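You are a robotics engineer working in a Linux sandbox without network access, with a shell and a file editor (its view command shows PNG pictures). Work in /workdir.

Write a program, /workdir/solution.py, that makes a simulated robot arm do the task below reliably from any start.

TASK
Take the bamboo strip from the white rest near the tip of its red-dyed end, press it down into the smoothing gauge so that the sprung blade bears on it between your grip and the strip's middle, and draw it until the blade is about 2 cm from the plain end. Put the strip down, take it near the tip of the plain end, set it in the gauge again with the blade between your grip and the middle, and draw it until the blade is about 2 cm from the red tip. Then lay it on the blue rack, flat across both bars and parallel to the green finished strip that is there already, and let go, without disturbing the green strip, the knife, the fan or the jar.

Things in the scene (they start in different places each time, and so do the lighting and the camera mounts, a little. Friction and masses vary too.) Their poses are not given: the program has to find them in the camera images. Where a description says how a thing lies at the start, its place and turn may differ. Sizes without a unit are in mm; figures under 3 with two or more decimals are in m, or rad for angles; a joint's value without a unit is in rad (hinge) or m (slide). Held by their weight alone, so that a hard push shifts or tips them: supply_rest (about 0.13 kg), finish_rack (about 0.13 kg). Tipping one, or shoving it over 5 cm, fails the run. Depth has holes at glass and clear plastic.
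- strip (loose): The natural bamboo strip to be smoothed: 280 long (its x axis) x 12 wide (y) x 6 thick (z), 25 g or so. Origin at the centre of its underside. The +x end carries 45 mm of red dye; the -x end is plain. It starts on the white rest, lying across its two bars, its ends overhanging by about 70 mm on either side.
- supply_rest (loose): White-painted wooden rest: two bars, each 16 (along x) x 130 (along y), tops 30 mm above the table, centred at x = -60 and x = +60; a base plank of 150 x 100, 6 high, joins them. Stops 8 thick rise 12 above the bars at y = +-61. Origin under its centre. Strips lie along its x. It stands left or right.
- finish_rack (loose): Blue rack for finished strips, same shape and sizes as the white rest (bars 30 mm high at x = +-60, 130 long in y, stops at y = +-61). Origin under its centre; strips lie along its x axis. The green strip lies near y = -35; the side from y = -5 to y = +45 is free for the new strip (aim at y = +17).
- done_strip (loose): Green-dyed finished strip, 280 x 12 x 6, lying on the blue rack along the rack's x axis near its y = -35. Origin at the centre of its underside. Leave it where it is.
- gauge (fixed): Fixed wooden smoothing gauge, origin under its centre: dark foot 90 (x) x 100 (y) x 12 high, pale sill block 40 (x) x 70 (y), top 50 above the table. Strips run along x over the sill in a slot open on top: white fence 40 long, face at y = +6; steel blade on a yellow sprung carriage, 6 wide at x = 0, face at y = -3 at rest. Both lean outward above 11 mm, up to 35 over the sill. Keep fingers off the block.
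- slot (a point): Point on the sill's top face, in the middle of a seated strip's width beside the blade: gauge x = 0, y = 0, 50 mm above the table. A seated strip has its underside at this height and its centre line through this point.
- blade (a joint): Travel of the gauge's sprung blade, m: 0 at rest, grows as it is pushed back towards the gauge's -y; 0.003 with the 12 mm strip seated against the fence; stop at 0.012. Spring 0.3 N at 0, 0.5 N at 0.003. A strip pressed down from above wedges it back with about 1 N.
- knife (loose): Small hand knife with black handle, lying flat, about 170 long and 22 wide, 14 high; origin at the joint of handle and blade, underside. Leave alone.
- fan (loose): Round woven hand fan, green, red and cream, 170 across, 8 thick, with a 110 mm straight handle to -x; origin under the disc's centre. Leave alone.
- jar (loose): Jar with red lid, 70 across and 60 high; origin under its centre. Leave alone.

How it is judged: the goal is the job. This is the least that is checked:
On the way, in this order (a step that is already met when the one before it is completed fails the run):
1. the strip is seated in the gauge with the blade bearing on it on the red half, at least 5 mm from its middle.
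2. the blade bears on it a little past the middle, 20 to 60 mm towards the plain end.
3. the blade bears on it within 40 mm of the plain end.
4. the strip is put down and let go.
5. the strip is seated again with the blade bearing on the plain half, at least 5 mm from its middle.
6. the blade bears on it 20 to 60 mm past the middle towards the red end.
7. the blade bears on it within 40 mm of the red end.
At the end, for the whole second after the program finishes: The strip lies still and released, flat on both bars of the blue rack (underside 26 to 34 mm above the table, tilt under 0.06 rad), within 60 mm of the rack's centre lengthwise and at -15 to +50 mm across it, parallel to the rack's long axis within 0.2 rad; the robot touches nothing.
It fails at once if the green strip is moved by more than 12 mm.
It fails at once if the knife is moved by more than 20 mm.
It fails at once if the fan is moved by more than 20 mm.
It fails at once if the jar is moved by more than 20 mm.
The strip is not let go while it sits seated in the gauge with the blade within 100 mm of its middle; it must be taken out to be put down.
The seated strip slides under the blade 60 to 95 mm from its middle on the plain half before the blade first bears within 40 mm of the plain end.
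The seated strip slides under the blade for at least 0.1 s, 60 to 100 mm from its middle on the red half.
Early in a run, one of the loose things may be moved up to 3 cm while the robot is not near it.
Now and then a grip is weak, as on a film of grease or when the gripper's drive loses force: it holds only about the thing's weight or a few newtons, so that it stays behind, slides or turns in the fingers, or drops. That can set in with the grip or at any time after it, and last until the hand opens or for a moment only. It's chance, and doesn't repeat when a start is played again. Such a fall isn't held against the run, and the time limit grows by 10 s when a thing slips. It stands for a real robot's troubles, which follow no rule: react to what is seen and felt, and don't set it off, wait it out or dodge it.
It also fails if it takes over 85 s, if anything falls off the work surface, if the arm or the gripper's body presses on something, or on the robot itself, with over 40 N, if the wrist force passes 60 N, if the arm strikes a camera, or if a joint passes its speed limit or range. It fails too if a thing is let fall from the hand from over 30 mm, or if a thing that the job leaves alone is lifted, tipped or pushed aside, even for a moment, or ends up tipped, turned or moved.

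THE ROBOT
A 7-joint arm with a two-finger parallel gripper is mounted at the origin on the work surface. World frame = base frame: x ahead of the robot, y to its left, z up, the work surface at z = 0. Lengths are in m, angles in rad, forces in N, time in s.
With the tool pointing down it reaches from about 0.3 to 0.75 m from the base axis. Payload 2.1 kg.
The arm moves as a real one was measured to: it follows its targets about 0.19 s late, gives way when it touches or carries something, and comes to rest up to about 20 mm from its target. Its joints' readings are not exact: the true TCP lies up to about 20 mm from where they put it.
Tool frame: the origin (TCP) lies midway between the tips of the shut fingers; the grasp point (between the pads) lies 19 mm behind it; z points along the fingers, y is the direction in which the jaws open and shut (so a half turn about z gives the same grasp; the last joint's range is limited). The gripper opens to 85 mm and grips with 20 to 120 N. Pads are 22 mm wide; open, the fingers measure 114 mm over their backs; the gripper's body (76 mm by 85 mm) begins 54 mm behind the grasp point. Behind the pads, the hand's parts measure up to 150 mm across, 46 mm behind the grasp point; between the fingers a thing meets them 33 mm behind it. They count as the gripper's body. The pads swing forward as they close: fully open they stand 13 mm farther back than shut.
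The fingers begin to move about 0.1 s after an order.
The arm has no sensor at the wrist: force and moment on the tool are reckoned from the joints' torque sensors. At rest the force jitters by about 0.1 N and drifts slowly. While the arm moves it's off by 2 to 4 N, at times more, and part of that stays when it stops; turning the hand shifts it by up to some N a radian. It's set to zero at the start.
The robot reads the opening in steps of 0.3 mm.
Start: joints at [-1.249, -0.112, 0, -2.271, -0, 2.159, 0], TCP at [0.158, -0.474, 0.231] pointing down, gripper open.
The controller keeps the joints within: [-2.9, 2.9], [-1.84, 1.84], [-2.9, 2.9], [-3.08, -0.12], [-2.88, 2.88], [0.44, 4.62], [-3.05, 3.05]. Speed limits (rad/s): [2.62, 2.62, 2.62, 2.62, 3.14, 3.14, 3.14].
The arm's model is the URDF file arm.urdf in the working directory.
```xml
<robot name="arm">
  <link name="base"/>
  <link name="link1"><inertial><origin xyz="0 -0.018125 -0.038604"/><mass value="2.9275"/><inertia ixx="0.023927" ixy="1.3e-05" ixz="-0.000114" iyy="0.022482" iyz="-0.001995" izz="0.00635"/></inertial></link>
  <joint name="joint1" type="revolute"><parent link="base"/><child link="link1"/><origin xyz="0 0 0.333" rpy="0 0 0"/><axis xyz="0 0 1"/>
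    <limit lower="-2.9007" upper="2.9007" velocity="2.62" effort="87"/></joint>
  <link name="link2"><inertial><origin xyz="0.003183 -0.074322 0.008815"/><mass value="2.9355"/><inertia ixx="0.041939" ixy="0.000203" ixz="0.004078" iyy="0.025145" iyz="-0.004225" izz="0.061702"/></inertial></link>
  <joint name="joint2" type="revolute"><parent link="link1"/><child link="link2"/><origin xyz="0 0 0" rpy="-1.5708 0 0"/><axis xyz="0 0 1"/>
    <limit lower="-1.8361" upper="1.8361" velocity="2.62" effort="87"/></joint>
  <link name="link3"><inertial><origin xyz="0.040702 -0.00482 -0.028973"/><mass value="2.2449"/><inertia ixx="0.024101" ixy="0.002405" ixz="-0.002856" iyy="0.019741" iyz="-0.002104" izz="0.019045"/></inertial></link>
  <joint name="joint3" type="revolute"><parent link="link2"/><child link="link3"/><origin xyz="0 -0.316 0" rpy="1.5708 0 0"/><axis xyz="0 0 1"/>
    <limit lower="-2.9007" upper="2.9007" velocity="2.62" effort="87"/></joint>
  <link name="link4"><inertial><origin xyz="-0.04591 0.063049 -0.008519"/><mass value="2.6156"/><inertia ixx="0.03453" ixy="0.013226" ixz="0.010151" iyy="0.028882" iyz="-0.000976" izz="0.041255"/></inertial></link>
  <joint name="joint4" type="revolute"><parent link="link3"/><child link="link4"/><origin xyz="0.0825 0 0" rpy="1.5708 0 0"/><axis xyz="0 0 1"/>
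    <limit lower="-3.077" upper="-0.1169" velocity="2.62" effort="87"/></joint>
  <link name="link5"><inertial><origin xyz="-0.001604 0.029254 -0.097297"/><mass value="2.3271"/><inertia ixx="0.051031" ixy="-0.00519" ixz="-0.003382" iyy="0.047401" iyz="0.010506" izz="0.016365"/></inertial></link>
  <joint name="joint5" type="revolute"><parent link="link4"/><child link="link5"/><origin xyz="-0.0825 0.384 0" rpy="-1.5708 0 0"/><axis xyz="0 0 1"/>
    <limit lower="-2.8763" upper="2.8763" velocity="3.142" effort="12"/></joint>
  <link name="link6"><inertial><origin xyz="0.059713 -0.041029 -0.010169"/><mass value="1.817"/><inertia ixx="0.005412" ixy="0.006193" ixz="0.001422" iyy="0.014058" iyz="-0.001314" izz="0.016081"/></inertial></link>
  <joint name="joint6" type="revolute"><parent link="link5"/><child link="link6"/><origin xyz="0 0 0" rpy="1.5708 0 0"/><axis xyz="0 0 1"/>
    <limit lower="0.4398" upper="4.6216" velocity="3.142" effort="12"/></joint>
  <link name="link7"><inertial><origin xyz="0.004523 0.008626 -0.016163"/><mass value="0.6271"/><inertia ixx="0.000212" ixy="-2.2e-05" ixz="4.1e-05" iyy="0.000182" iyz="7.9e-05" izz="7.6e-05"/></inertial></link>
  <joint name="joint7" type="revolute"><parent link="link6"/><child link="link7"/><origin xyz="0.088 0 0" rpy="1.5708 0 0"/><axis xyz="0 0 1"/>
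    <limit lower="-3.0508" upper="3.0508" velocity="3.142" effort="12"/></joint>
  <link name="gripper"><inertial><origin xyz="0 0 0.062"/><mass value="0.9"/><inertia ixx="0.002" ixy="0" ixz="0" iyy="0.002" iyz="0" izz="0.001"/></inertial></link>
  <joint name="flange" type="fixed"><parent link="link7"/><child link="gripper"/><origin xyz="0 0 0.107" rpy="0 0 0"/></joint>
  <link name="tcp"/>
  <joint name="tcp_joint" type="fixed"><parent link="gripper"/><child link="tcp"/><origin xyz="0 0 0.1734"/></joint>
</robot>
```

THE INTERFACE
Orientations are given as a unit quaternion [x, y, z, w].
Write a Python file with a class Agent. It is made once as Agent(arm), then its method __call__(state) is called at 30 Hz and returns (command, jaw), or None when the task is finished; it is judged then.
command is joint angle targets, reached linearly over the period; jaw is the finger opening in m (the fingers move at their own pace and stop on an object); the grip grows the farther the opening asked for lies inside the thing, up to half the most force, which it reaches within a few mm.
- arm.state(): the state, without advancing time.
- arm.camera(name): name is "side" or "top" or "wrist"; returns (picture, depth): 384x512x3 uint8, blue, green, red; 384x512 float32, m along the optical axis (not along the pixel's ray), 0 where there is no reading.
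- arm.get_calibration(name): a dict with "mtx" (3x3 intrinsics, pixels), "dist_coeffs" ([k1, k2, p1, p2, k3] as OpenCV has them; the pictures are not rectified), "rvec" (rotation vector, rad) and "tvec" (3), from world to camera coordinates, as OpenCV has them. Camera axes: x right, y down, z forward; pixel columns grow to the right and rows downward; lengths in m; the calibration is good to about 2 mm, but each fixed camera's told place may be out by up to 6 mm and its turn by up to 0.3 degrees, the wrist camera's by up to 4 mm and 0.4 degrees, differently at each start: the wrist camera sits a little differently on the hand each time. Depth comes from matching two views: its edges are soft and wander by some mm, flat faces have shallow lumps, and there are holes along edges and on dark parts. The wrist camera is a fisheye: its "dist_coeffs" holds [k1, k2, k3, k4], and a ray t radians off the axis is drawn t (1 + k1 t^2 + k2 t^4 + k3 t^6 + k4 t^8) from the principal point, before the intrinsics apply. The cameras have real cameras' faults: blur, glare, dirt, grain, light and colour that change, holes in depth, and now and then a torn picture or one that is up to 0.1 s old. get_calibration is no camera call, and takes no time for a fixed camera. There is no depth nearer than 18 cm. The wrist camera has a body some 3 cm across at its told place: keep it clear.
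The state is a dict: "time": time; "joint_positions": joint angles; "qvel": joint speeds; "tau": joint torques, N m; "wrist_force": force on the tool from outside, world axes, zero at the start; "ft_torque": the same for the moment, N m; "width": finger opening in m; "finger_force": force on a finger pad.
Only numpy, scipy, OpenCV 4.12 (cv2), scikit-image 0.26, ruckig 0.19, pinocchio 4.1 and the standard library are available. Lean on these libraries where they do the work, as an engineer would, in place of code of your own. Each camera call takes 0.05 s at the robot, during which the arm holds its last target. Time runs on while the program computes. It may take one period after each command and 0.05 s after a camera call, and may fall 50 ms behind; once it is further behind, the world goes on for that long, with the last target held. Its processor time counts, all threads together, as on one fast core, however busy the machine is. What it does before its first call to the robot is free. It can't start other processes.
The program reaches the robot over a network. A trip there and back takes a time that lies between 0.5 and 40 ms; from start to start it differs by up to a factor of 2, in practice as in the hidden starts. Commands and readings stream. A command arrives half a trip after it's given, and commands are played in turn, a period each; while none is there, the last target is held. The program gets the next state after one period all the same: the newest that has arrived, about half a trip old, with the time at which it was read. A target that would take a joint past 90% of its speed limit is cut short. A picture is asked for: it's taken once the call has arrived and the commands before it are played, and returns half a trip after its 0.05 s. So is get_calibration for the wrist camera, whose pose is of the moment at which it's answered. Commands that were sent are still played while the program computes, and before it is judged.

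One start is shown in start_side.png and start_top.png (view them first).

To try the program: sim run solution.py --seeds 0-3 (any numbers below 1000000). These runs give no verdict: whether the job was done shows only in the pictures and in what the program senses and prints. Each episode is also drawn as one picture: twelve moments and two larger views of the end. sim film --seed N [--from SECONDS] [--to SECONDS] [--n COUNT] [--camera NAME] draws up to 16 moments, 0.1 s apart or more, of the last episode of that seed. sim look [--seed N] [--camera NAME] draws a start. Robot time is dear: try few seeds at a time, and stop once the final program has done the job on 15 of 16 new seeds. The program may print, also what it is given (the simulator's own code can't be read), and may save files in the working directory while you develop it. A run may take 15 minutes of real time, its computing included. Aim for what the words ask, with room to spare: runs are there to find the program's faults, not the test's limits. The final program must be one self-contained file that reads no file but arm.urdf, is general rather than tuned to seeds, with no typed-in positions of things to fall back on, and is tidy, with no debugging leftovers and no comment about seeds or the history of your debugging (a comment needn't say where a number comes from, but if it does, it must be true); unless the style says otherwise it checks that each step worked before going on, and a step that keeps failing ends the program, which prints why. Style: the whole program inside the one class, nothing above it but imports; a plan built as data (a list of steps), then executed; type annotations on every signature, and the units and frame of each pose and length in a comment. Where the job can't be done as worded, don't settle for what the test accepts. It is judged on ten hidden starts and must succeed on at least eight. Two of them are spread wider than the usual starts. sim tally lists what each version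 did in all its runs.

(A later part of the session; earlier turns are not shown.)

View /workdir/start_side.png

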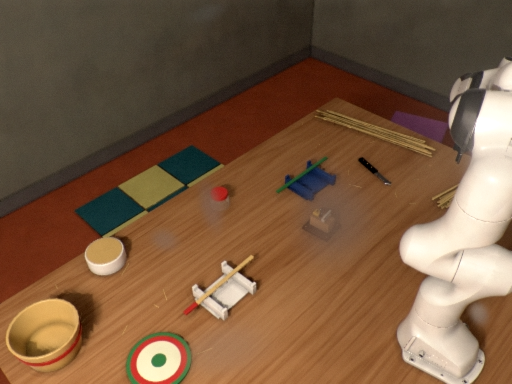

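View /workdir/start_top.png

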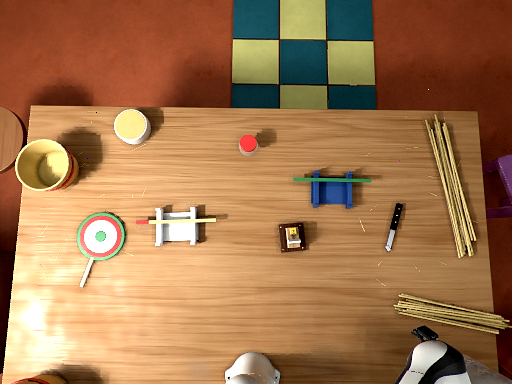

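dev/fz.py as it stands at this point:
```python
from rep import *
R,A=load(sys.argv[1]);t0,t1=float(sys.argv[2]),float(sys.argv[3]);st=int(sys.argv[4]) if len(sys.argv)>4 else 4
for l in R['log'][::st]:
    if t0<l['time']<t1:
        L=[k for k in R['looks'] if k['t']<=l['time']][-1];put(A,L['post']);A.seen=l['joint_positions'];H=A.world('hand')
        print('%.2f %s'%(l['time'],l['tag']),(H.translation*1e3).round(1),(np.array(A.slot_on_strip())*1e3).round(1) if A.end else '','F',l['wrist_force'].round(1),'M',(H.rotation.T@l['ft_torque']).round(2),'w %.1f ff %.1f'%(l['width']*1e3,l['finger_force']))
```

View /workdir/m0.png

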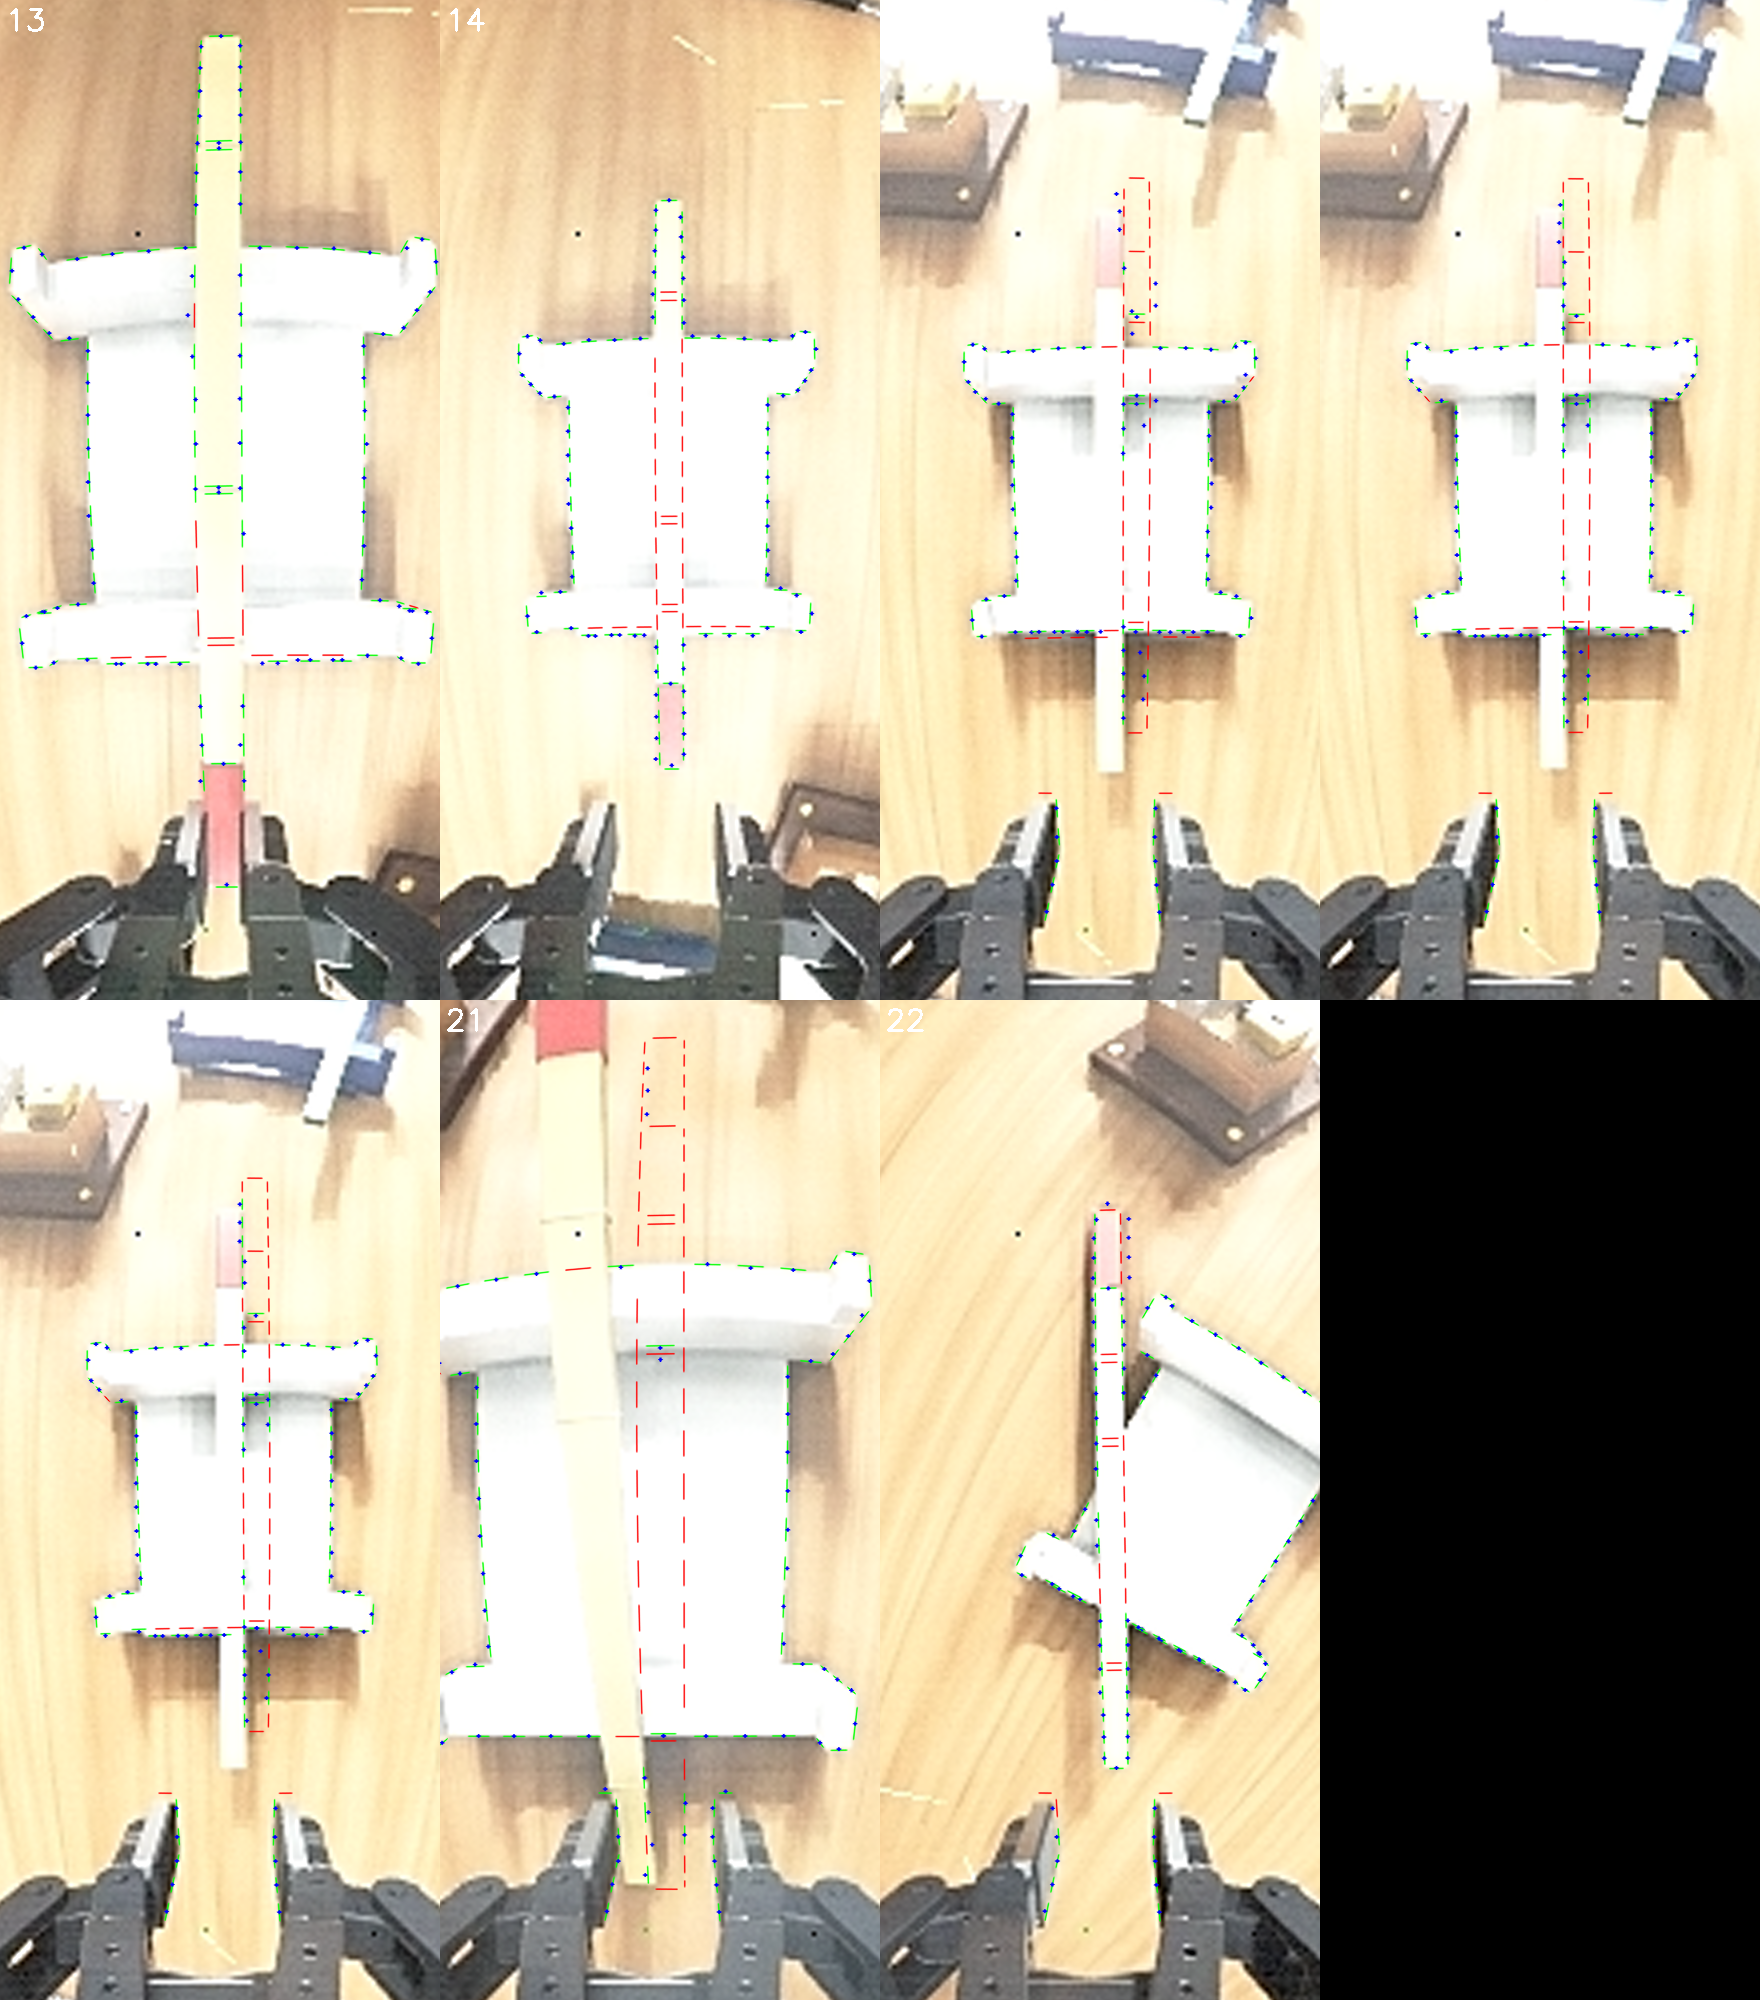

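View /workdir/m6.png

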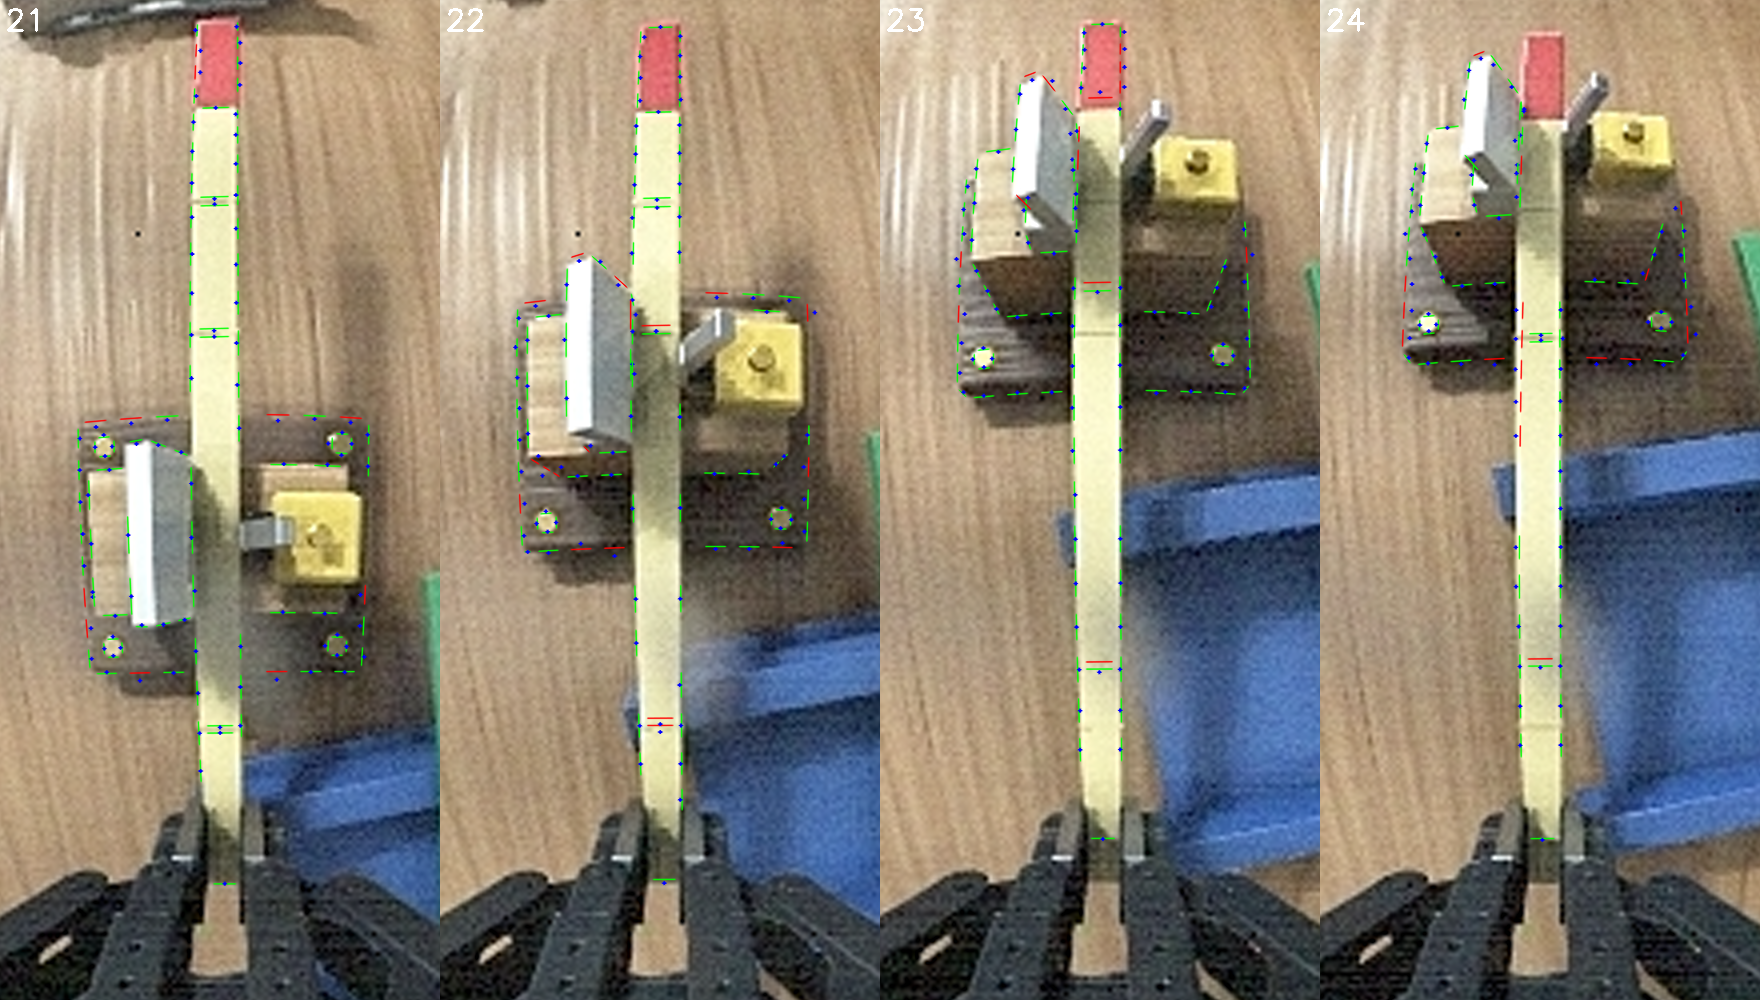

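```bash
cd /workdir; python3 dev/fz.py 1 5 17 8 | cut -c1-130; python3 dev/fz.py 1 20.3 20.7 1; python3 dev/fz.py 1 17.3 18.2 1;python3 dev/fz.py 6 69.5 71.3 3;  python3 dev/rep.py 1 | sed -n '5,12p'| cut -c1-170
```

```bash
cd /workdir; sim film --seed 1 --from 17.2 --to 20.6 --n 12 --camera wrist
```

```text
5.12 take [ 640.  -170.3   28.2]  F [-1.9  7.7  0.8] M [ 0.13  0.25 -0.46] w 31.9 ff 0.0
5.38 take [ 639.6 -170.2   25.1]  F [-1.9  8.1  1.4] M [ 0.12  0.27 -0.45] w 31.9 ff 0.0
5.65 take [ 639.8 -170.3   25.5]  F [-2.7  7.8  1. ] M [ 0.16  0.24 -0.51] w 31.9 ff 0.0
5.98 take [ 639.5 -170.4   25.9]  F [-2.8  7.6  1.3] M [ 0.16  0.25 -0.5 ] w 31.9 ff 0.0
6.25 take [ 639.7 -170.5   26.2]  F [-3.2  7.9  1.2] M [ 0.2   0.27 -0.55] w 9.9 ff 59.7
6.52 lift [ 639.9 -170.5   26.6]  F [-3.7  7.8  0.3] M [ 0.22  0.25 -0.55] w 9.9 ff 59.7
6.78 lift [ 641.7 -171.1   44.2]  F [-1.8  7.3 -0.9] M [ 0.16  0.2  -0.43] w 9.9 ff 59.7
7.05 lift [ 640.3 -171.    84.5]  F [-1.2  6.1 -1. ] M [ 0.15  0.07 -0.33] w 9.9 ff 59.7
7.32 lift [ 639.9 -171.    99.7]  F [-3.4  6.6 -0.3] M [ 0.27  0.18 -0.47] w 9.9 ff 59.7
7.64 seat [ 639.8 -170.8   99. ] [ 372.5 -134.1   53.6] F [-3.1  6.3 -0.1] M [ 0.18  0.17 -0.48] w 9.9 ff 59.7
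7.91 seat [ 636.6 -161.    97.1] [ 361.5 -126.    51.7] F [-2.4  5.2 -0.8] M [ 0.14  0.05 -0.44] w 9.9 ff 59.7
8.18 seat [ 624.2 -113.    97.3] [309.8 -97.9  51.7] F [-1.4  5.6  0.4] M [ 0.1   0.17 -0.33] w 9.9 ff 59.7
8.44 seat [601.  -35.4  99.1] [228.1 -57.2  53.2] F [-2.4  6.7 -0.7] M [ 0.14  0.14 -0.39] w 9.9 ff 59.7
8.71 seat [576.4  49.6  98.5] [140.7 -24.7  52.5] F [-2.6  7.   0. ] M [ 0.14  0.27 -0.38] w 9.9 ff 59.7
8.97 seat [557.  117.5  98.8] [71.6 -7.  52.7] F [-3.4  8.4 -0.5] M [ 0.16  0.29 -0.41] w 9.9 ff 59.7
9.24 seat [547.6 149.6  98.6] [38.9 -0.8 52.6] F [-2.8  7.8 -0.5] M [ 0.14  0.27 -0.34] w 9.9 ff 59.7
9.57 seat [546.6 154.6  98.8] [24.   3.5 52.6] F [-3.2  7.2 -0.1] M [ 0.14  0.23 -0.4 ] w 9.9 ff 59.7
9.84 seat [543.7 153.   93.9] [25.2  4.3 47.8] F [-3.3  6.8  0.2] M [ 0.13  0.23 -0.41] w 9.9 ff 59.7
10.11 seat [536.3 144.1  73.7] [33.1  1.5 27.7] F [-4.   6.   0.2] M [ 0.13  0.24 -0.35] w 9.9 ff 59.7
10.43 seat [535.3 141.4  68.2] [35.3  1.  22.3] F [-2.8  6.  -0.2] M [ 0.11  0.19 -0.28] w 9.9 ff 59.7
10.70 seat [535.2 141.4  66.3] [35.3  1.1 20.4] F [-2.9  6.2 -0.3] M [ 0.11  0.17 -0.29] w 9.9 ff 59.7
10.97 seat [536.2 141.8  56.5] [35.2  0.1 10.5] F [-3.6  7.   2.9] M [ 0.22  0.07 -0.27] w 9.9 ff 60.1
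11.23 seat [536.3 142.   45.7] [35.  -0.1 -0.3] F [-2.9  5.5  1. ] M [-0.22  0.16 -0.47] w 9.9 ff 59.9
11.50 seat [536.6 142.1  44.8] [35.  -0.4 -1.2] F [-3.5  5.3  2.1] M [ 0.21  0.08 -0.28] w 9.9 ff 59.9
11.77 seat [536.6 142.1  45. ] [35.  -0.4 -1. ] F [-3.   5.5  1.5] M [ 0.11  0.04 -0.3 ] w 9.9 ff 59.9
12.10 draw [536.4 141.9  45.1] [35.2 -0.2  0.7] F [-2.8  5.4  1.4] M [ 0.03  0.07 -0.28] w 9.9 ff 59.9
12.37 draw [535.8 143.8  45. ] [33.2 -0.3  0.7] F [-2.9  4.2  1.8] M [-0.04 -0.23 -0.36] w 9.9 ff 59.9
12.63 draw [532.  158.5  45.8] [18.1 -0.4  1.3] F [-3.   6.5  1.9] M [-0.14  0.03 -0.43] w 9.9 ff 59.8
12.90 draw [527.3 176.3  46.2] [-0.4 -0.4  0.9] F [-1.1  6.3  0. ] M [-0.23 -0.19 -0.34] w 9.9 ff 59.8
13.17 draw [525.4 184.2  46.1] [-8.4 -0.4  0.4] F [-2.3  5.1  1.3] M [-0.19 -0.19 -0.45] w 9.9 ff 59.8
13.43 draw [525.  185.4  46.1] [-9.7 -0.4  0.4] F [-2.3  6.1  1.7] M [-0.2  -0.04 -0.44] w 9.9 ff 59.8
13.70 draw [525.  185.4  46.1] [-9.7 -0.4  0.4] F [-2.3  6.   1.5] M [-0.2  -0.05 -0.44] w 9.9 ff 59.8
14.03 draw [524.3 185.9  45.9] [-9.5 -0.4  0.7] F [-2.   6.2  1.5] M [-0.26 -0.09 -0.47] w 9.9 ff 59.8
14.30 draw [524.  186.7  45.7] [-10.4   0.    0.6] F [-1.9  5.3  1.3] M [-0.37 -0.29 -0.55] w 9.9 ff 59.9
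14.57 draw [521.6 196.4  45.5] [-20.3   0.1   0.1] F [-1.7  5.6  1. ] M [-0.29 -0.33 -0.45] w 9.9 ff 59.9
14.83 draw [517.6 213.3  45.6] [-37.7   0.1   0.2] F [-1.4  6.5  1.1] M [-0.31 -0.25 -0.49] w 9.9 ff 59.9
15.10 draw [513.6 229.5  45.9] [-54.4   0.4   0.4] F [-2.4  3.8  1.8] M [-0.31 -0.19 -0.59] w 9.9 ff 59.9
15.37 draw [511.4 239.   46.1] [-64.1   0.5   0.5] F [-1.5  5.5  1. ] M [-0.31 -0.23 -0.52] w 9.9 ff 59.8
15.70 draw [511.2 240.3  46.1] [-65.4  -0.3   0.7] F [-1.5  5.1  0.2] M [-0.3  -0.24 -0.55] w 9.9 ff 59.8
15.97 draw [511.1 241.   46.3] [-66.1  -0.3   0.8] F [-2.1  5.   0.4] M [-0.26 -0.27 -0.56] w 9.9 ff 59.8
16.23 draw [508.9 251.1  46.5] [-76.5  -0.2   0.9] F [-2.3  5.4  1.2] M [-0.28 -0.18 -0.6 ] w 9.9 ff 59.8
16.50 draw [505.  268.2  45.9] [-94.   -0.    0.4] F [-2.2  5.8  0.4] M [-0.23 -0.27 -0.59] w 9.9 ff 59.9
16.77 draw [501.3 284.5  46.3] [-110.8    0.3    0.7] F [-2.   5.4  0.3] M [-0.26 -0.23 -0.61] w 9.9 ff 59.8
20.33 set_down [481.9 363.5   8.3] [-196.7    2.   -84.5] F [-3.5  7.1 -2.1] M [ 0.15  0.12 -0.33] w 9.9 ff 59.7
20.37 set_down [482.1 363.5   6.3] [-196.8    1.7  -86.4] F [-3.5  7.2 -1.3] M [ 0.11  0.19 -0.34] w 9.9 ff 59.7
20.40 set_down [482.2 363.5   4.8] [-196.7    1.6  -88. ] F [-3.2  6.9 -1.2] M [ 0.11  0.18 -0.31] w 9.9 ff 59.7
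20.43 set_down [482.3 363.5   3.5] [-196.7    1.5  -89.3] F [-2.8  6.5 -1.6] M [ 0.12  0.14 -0.27] w 9.9 ff 59.7
20.47 lift [482.5 363.6   2.7] [-196.7    1.3  -90.1] F [-10.2   1.1  21.7] M [ 2.46 -0.7  -0.28] w 9.9 ff 73.7
20.50 lift [482.9 363.8   3.1] [-196.9    0.8  -90. ] F [-3.2  6.  -0.3] M [ 0.15  0.19 -0.33] w 9.9 ff 59.7
20.53 lift [483.1 364.    3.2] [-197.     0.5  -89.9] F [-3.1  5.8  0.1] M [ 0.08  0.19 -0.31] w 9.9 ff 59.7
20.57 lift [483.  363.9   3.1] [-197.     0.6  -90. ] F [-3.   5.7 -0.2] M [ 0.09  0.22 -0.27] w 9.9 ff 59.7
20.60 lift [483.  364.    3.1] [-197.     0.5  -90. ] F [-3.3  5.7 -0.1] M [ 0.1   0.22 -0.29] w 9.9 ff 59.7
20.63 lift [483.  364.    3.2] [-197.     0.5  -90. ] F [-3.1  5.4  0.1] M [ 0.11  0.22 -0.31] w 9.9 ff 59.7
20.67 lift [483.1 364.    3.2] [-197.     0.5  -89.9] F [-3.1  5.2 -0.4] M [ 0.13  0.22 -0.29] w 9.9 ff 59.7
17.33 lift [499.4 294.   46.2] [-120.4   -0.1    0.6] F [-2.7  6.3  0.8] M [-0.23 -0.07 -0.66] w 9.9 ff 59.9
17.37 lift [499.4 294.   46.2] [-120.5   -0.1    0.6] F [-2.3  6.1  0.7] M [-0.25 -0.08 -0.64] w 9.9 ff 59.9
17.40 lift [499.4 294.   46.2] [-120.4   -0.1    0.6] F [-2.5  6.2  1. ] M [-0.24 -0.06 -0.65] w 9.9 ff 59.9
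17.43 lift [499.4 294.   46.3] [-120.4   -0.2    0.6] F [-2.5  6.3  0.7] M [-0.24 -0.04 -0.67] w 9.9 ff 59.9
17.47 lift [499.4 294.   46.5] [-120.5   -0.2    0.8] F [-2.2  6.3  0.5] M [-0.28 -0.02 -0.64] w 9.9 ff 59.8
17.50 lift [499.4 294.   47. ] [-120.5   -0.2    1.4] F [-2.2  5.9 -0.4] M [-0.25 -0.12 -0.63] w 9.9 ff 59.8
17.53 lift [499.4 294.   48. ] [-120.5   -0.2    2.4] F [-2.2  6.  -0.6] M [-0.25 -0.07 -0.64] w 9.9 ff 59.8
17.57 lift [499.3 294.   49.6] [-120.5   -0.1    4. ] F [-2.5  6.2 -0.8] M [-0.26 -0.   -0.67] w 9.9 ff 59.8
17.60 lift [499.3 294.   51.7] [-120.5   -0.2    6.1] F [-1.6  6.6 -0.8] M [-0.29  0.1  -0.59] w 9.9 ff 59.7
17.63 lift [499.3 294.1  54.5] [-120.6   -0.2    8.9] F [-2.5  6.6 -2.1] M [-0.23  0.11 -0.65] w 9.9 ff 59.7
17.67 lift [499.3 294.3  57.7] [-120.7   -0.1   12. ] F [-2.6  6.8 -2.1] M [-0.22  0.23 -0.63] w 9.9 ff 59.7
17.70 lift [499.4 294.4  61.5] [-120.9   -0.2   15.8] F [-2.6  7.5 -2.5] M [-0.19  0.19 -0.62] w 9.9 ff 59.7
17.73 lift [499.5 294.6  65.7] [-121.    -0.2   19.9] F [-1.8  6.3 -1.7] M [-0.25  0.2  -0.58] w 9.9 ff 59.7
17.77 lift [499.5 294.7  70. ] [-121.2   -0.3   24.2] F [-2.4  6.8 -1.5] M [-0.25  0.42 -0.63] w 9.9 ff 59.6
17.80 lift [499.4 294.8  74.4] [-121.3   -0.2   28.6] F [-4.2  7.   1.8] M [ 0.14  0.29 -0.32] w 9.9 ff 59.5
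17.83 lift [499.1 294.7  78.8] [-121.2    0.1   33.1] F [-2.8  7.4  0.6] M [ 0.05  0.25 -0.28] w 9.9 ff 59.7
17.87 lift [498.6 294.5  83.1] [-121.1    0.5   37.4] F [-2.6  6.3  0.1] M [ 0.07  0.14 -0.28] w 9.9 ff 59.7
17.90 lift [498.2 294.3  87. ] [-121.1    0.9   41.3] F [-3.4  6.2  0.3] M [ 0.1   0.19 -0.3 ] w 9.9 ff 59.7
17.93 lift [497.9 294.2  90.5] [-121.     1.2   44.8] F [-4.5  6.9  0.8] M [ 0.11  0.21 -0.42] w 9.9 ff 59.7
17.97 lift [497.7 294.1  93.5] [-121.     1.4   47.9] F [-4.   6.6 -0.4] M [ 0.16  0.11 -0.38] w 9.9 ff 59.7
18.00 lift [497.6 294.1  95.9] [-121.     1.5   50.2] F [-4.   6.2  0.6] M [ 0.14  0.17 -0.34] w 9.9 ff 59.7
18.03 lift [497.7 294.2  97.7] [-121.     1.3   52. ] F [-4.   6.8  0.2] M [ 0.14  0.13 -0.38] w 9.9 ff 59.7
18.07 lift [497.9 294.3  98.9] [-121.1    1.1   53.1] F [-4.   6.5  0.1] M [ 0.17  0.14 -0.34] w 9.9 ff 59.7
18.10 lift [498.1 294.5  99.6] [-121.2    0.8   53.6] F [-3.3  6.1  0.1] M [ 0.1   0.12 -0.33] w 9.9 ff 59.7
18.13 lift [498.2 294.5  99.7] [-121.2    0.8   53.7] F [-3.3  6.   0.4] M [ 0.06  0.15 -0.32] w 9.9 ff 59.7
18.17 lift [498.1 294.4  99.6] [-121.2    0.8   53.7] F [-3.5  5.7 -0.1] M [ 0.09  0.16 -0.33] w 9.9 ff 59.7
69.58 take [ 560.9 -479.    -0.3]  F [-0.4 -0.3  0.3] M [-0.05 -0.01 -0.06] w 31.9 ff 0.0
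69.68 take [ 560.8 -479.    -0.3]  F [-0.1 -0.3  0.3] M [-0.04 -0.04 -0.04] w 30.6 ff 0.0
69.78 take [ 561.3 -479.4    0.6]  F [ 0.7 -0.5  0.7] M [ 0.06 -0.04  0.01] w 16.3 ff 0.0
69.88 take [ 561.6 -479.7    1.5]  F [-0.1 -0.9  0.2] M [-0.01  0.1  -0.17] w 9.4 ff 58.9
69.98 take [ 561.6 -479.7    1.5]  F [-0.1 -0.9 -0.2] M [-0.01  0.1  -0.14] w 9.4 ff 58.9
70.08 lift [ 561.6 -479.7    1.5]  F [ 0.3 -0.6 -0. ] M [ 0.07  0.07 -0.06] w 10.7 ff 30.5
70.18 lift [ 561.6 -479.7    1.7]  F [-0.2 -0.8 -0.1] M [-0.04  0.05 -0.15] w 12.0 ff 1.5
70.28 lift [ 562.2 -480.2    4.2]  F [ 0.9 -0.6  0.3] M [-0.02 -0.12  0.03] w 12.0 ff 1.2
70.38 lift [ 562.8 -480.7   12. ]  F [-0.1 -1.5 -2.1] M [ 0.16  0.29 -0.22] w 6.1 ff 0.0
70.48 lift [ 563.2 -481.2   25.8]  F [-0.5 -0.3  0. ] M [-0.11 -0.05 -0.09] w 0.0 ff 0.0
70.58 lift [ 563.3 -481.3   44.3]  F [ 0.2 -0.4 -1.4] M [0.22 0.11 0.01] w 0.0 ff 0.0
70.68 lift [ 562.9 -481.1   64.1]  F [-0.  -0.2 -1.2] M [ 0.24  0.14 -0.01] w 0.0 ff 0.0
70.78 lift [ 562.3 -480.7   81.6]  F [-0.5 -1.4  0.5] M [ 0.03  0.19 -0.22] w 0.0 ff 0.0
70.88 lift [ 561.6 -480.1   94.1]  F [-0.5 -0.5  0.3] M [ 0.04  0.09 -0.14] w 0.0 ff 0.0
70.98 lift [ 561.1 -479.7  100.5]  F [ 0.1 -0.9  0.4] M [ 0.09  0.11 -0.1 ] w 0.0 ff 0.0
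71.08 lift [ 560.9 -479.5  101.8]  F [ 0.1 -1.1 -0.2] M [ 0.13  0.2  -0.14] w 0.0 ff 0.0
71.18 recover [ 560.9 -479.5  101.8]  F [ 0.3 -0.5 -0.5] M [ 0.15  0.11 -0.05] w 0.0 ff 0.0
71.28 recover [ 560.9 -479.5  101.8]  F [ 0.3 -0.5 -0.7] M [ 0.15  0.11 -0.05] w 1.3 ff 0.0
 4   7.5 lift     cpu0.06 st0.90 | err 1.1 2.4 | tip 19.3 y 0.0 z -4.0 droop 0.003 yaw -0.003
 5   9.5 seat     cpu0.15 ga0.81 st0.98 | err 0.6 1.4 | tip 19.5 y 0.0 z -3.9 droop 0.004 yaw -0.004 | slot [24.   3.5 52.6]
 6  10.3 seat     cpu0.07 ga0.76 st1.00 | err 1.2 0.9 | tip 19.6 y 0.1 z -3.9 droop 0.003 yaw -0.005 | slot [35.4  1.2 22.2]
 7  11.9 seat     cpu0.08 ga0.92 st1.00 | err 1.1 3.4 | tip 19.5 y 0.1 z -3.9 droop -0.015 yaw -0.003 | slot [35.2 -0.3  0.7]
 8  13.9 draw     cpu0.09 ga0.78 st1.00 | err 1.2 4.3 | tip 19.5 y 0.2 z -4.0 droop -0.019 yaw -0.008 | slot [-9.5 -0.4  0.7]
 9  15.6 draw     cpu0.08 ga0.77 st0.93 | err 0.4 1.9 | tip 19.5 y 0.3 z -4.0 droop -0.021 yaw -0.014 | slot [-65.4  -0.3   0.7]
10  17.2 draw     cpu0.05 ga0.83 st1.00 | err 0.4 1.3 | tip 19.5 y 0.3 z -3.9 droop -0.021 yaw -0.017 | slot [-120.5   -0.1    0.6]
11  18.2 lift     cpu0.08 st0.78 | err 1.8 5.2 | tip 20.5 y 0.3 z -3.9 droop 0.148 yaw -0.016
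```

```text
picture: /workdir/pics/part_0_1.png
```

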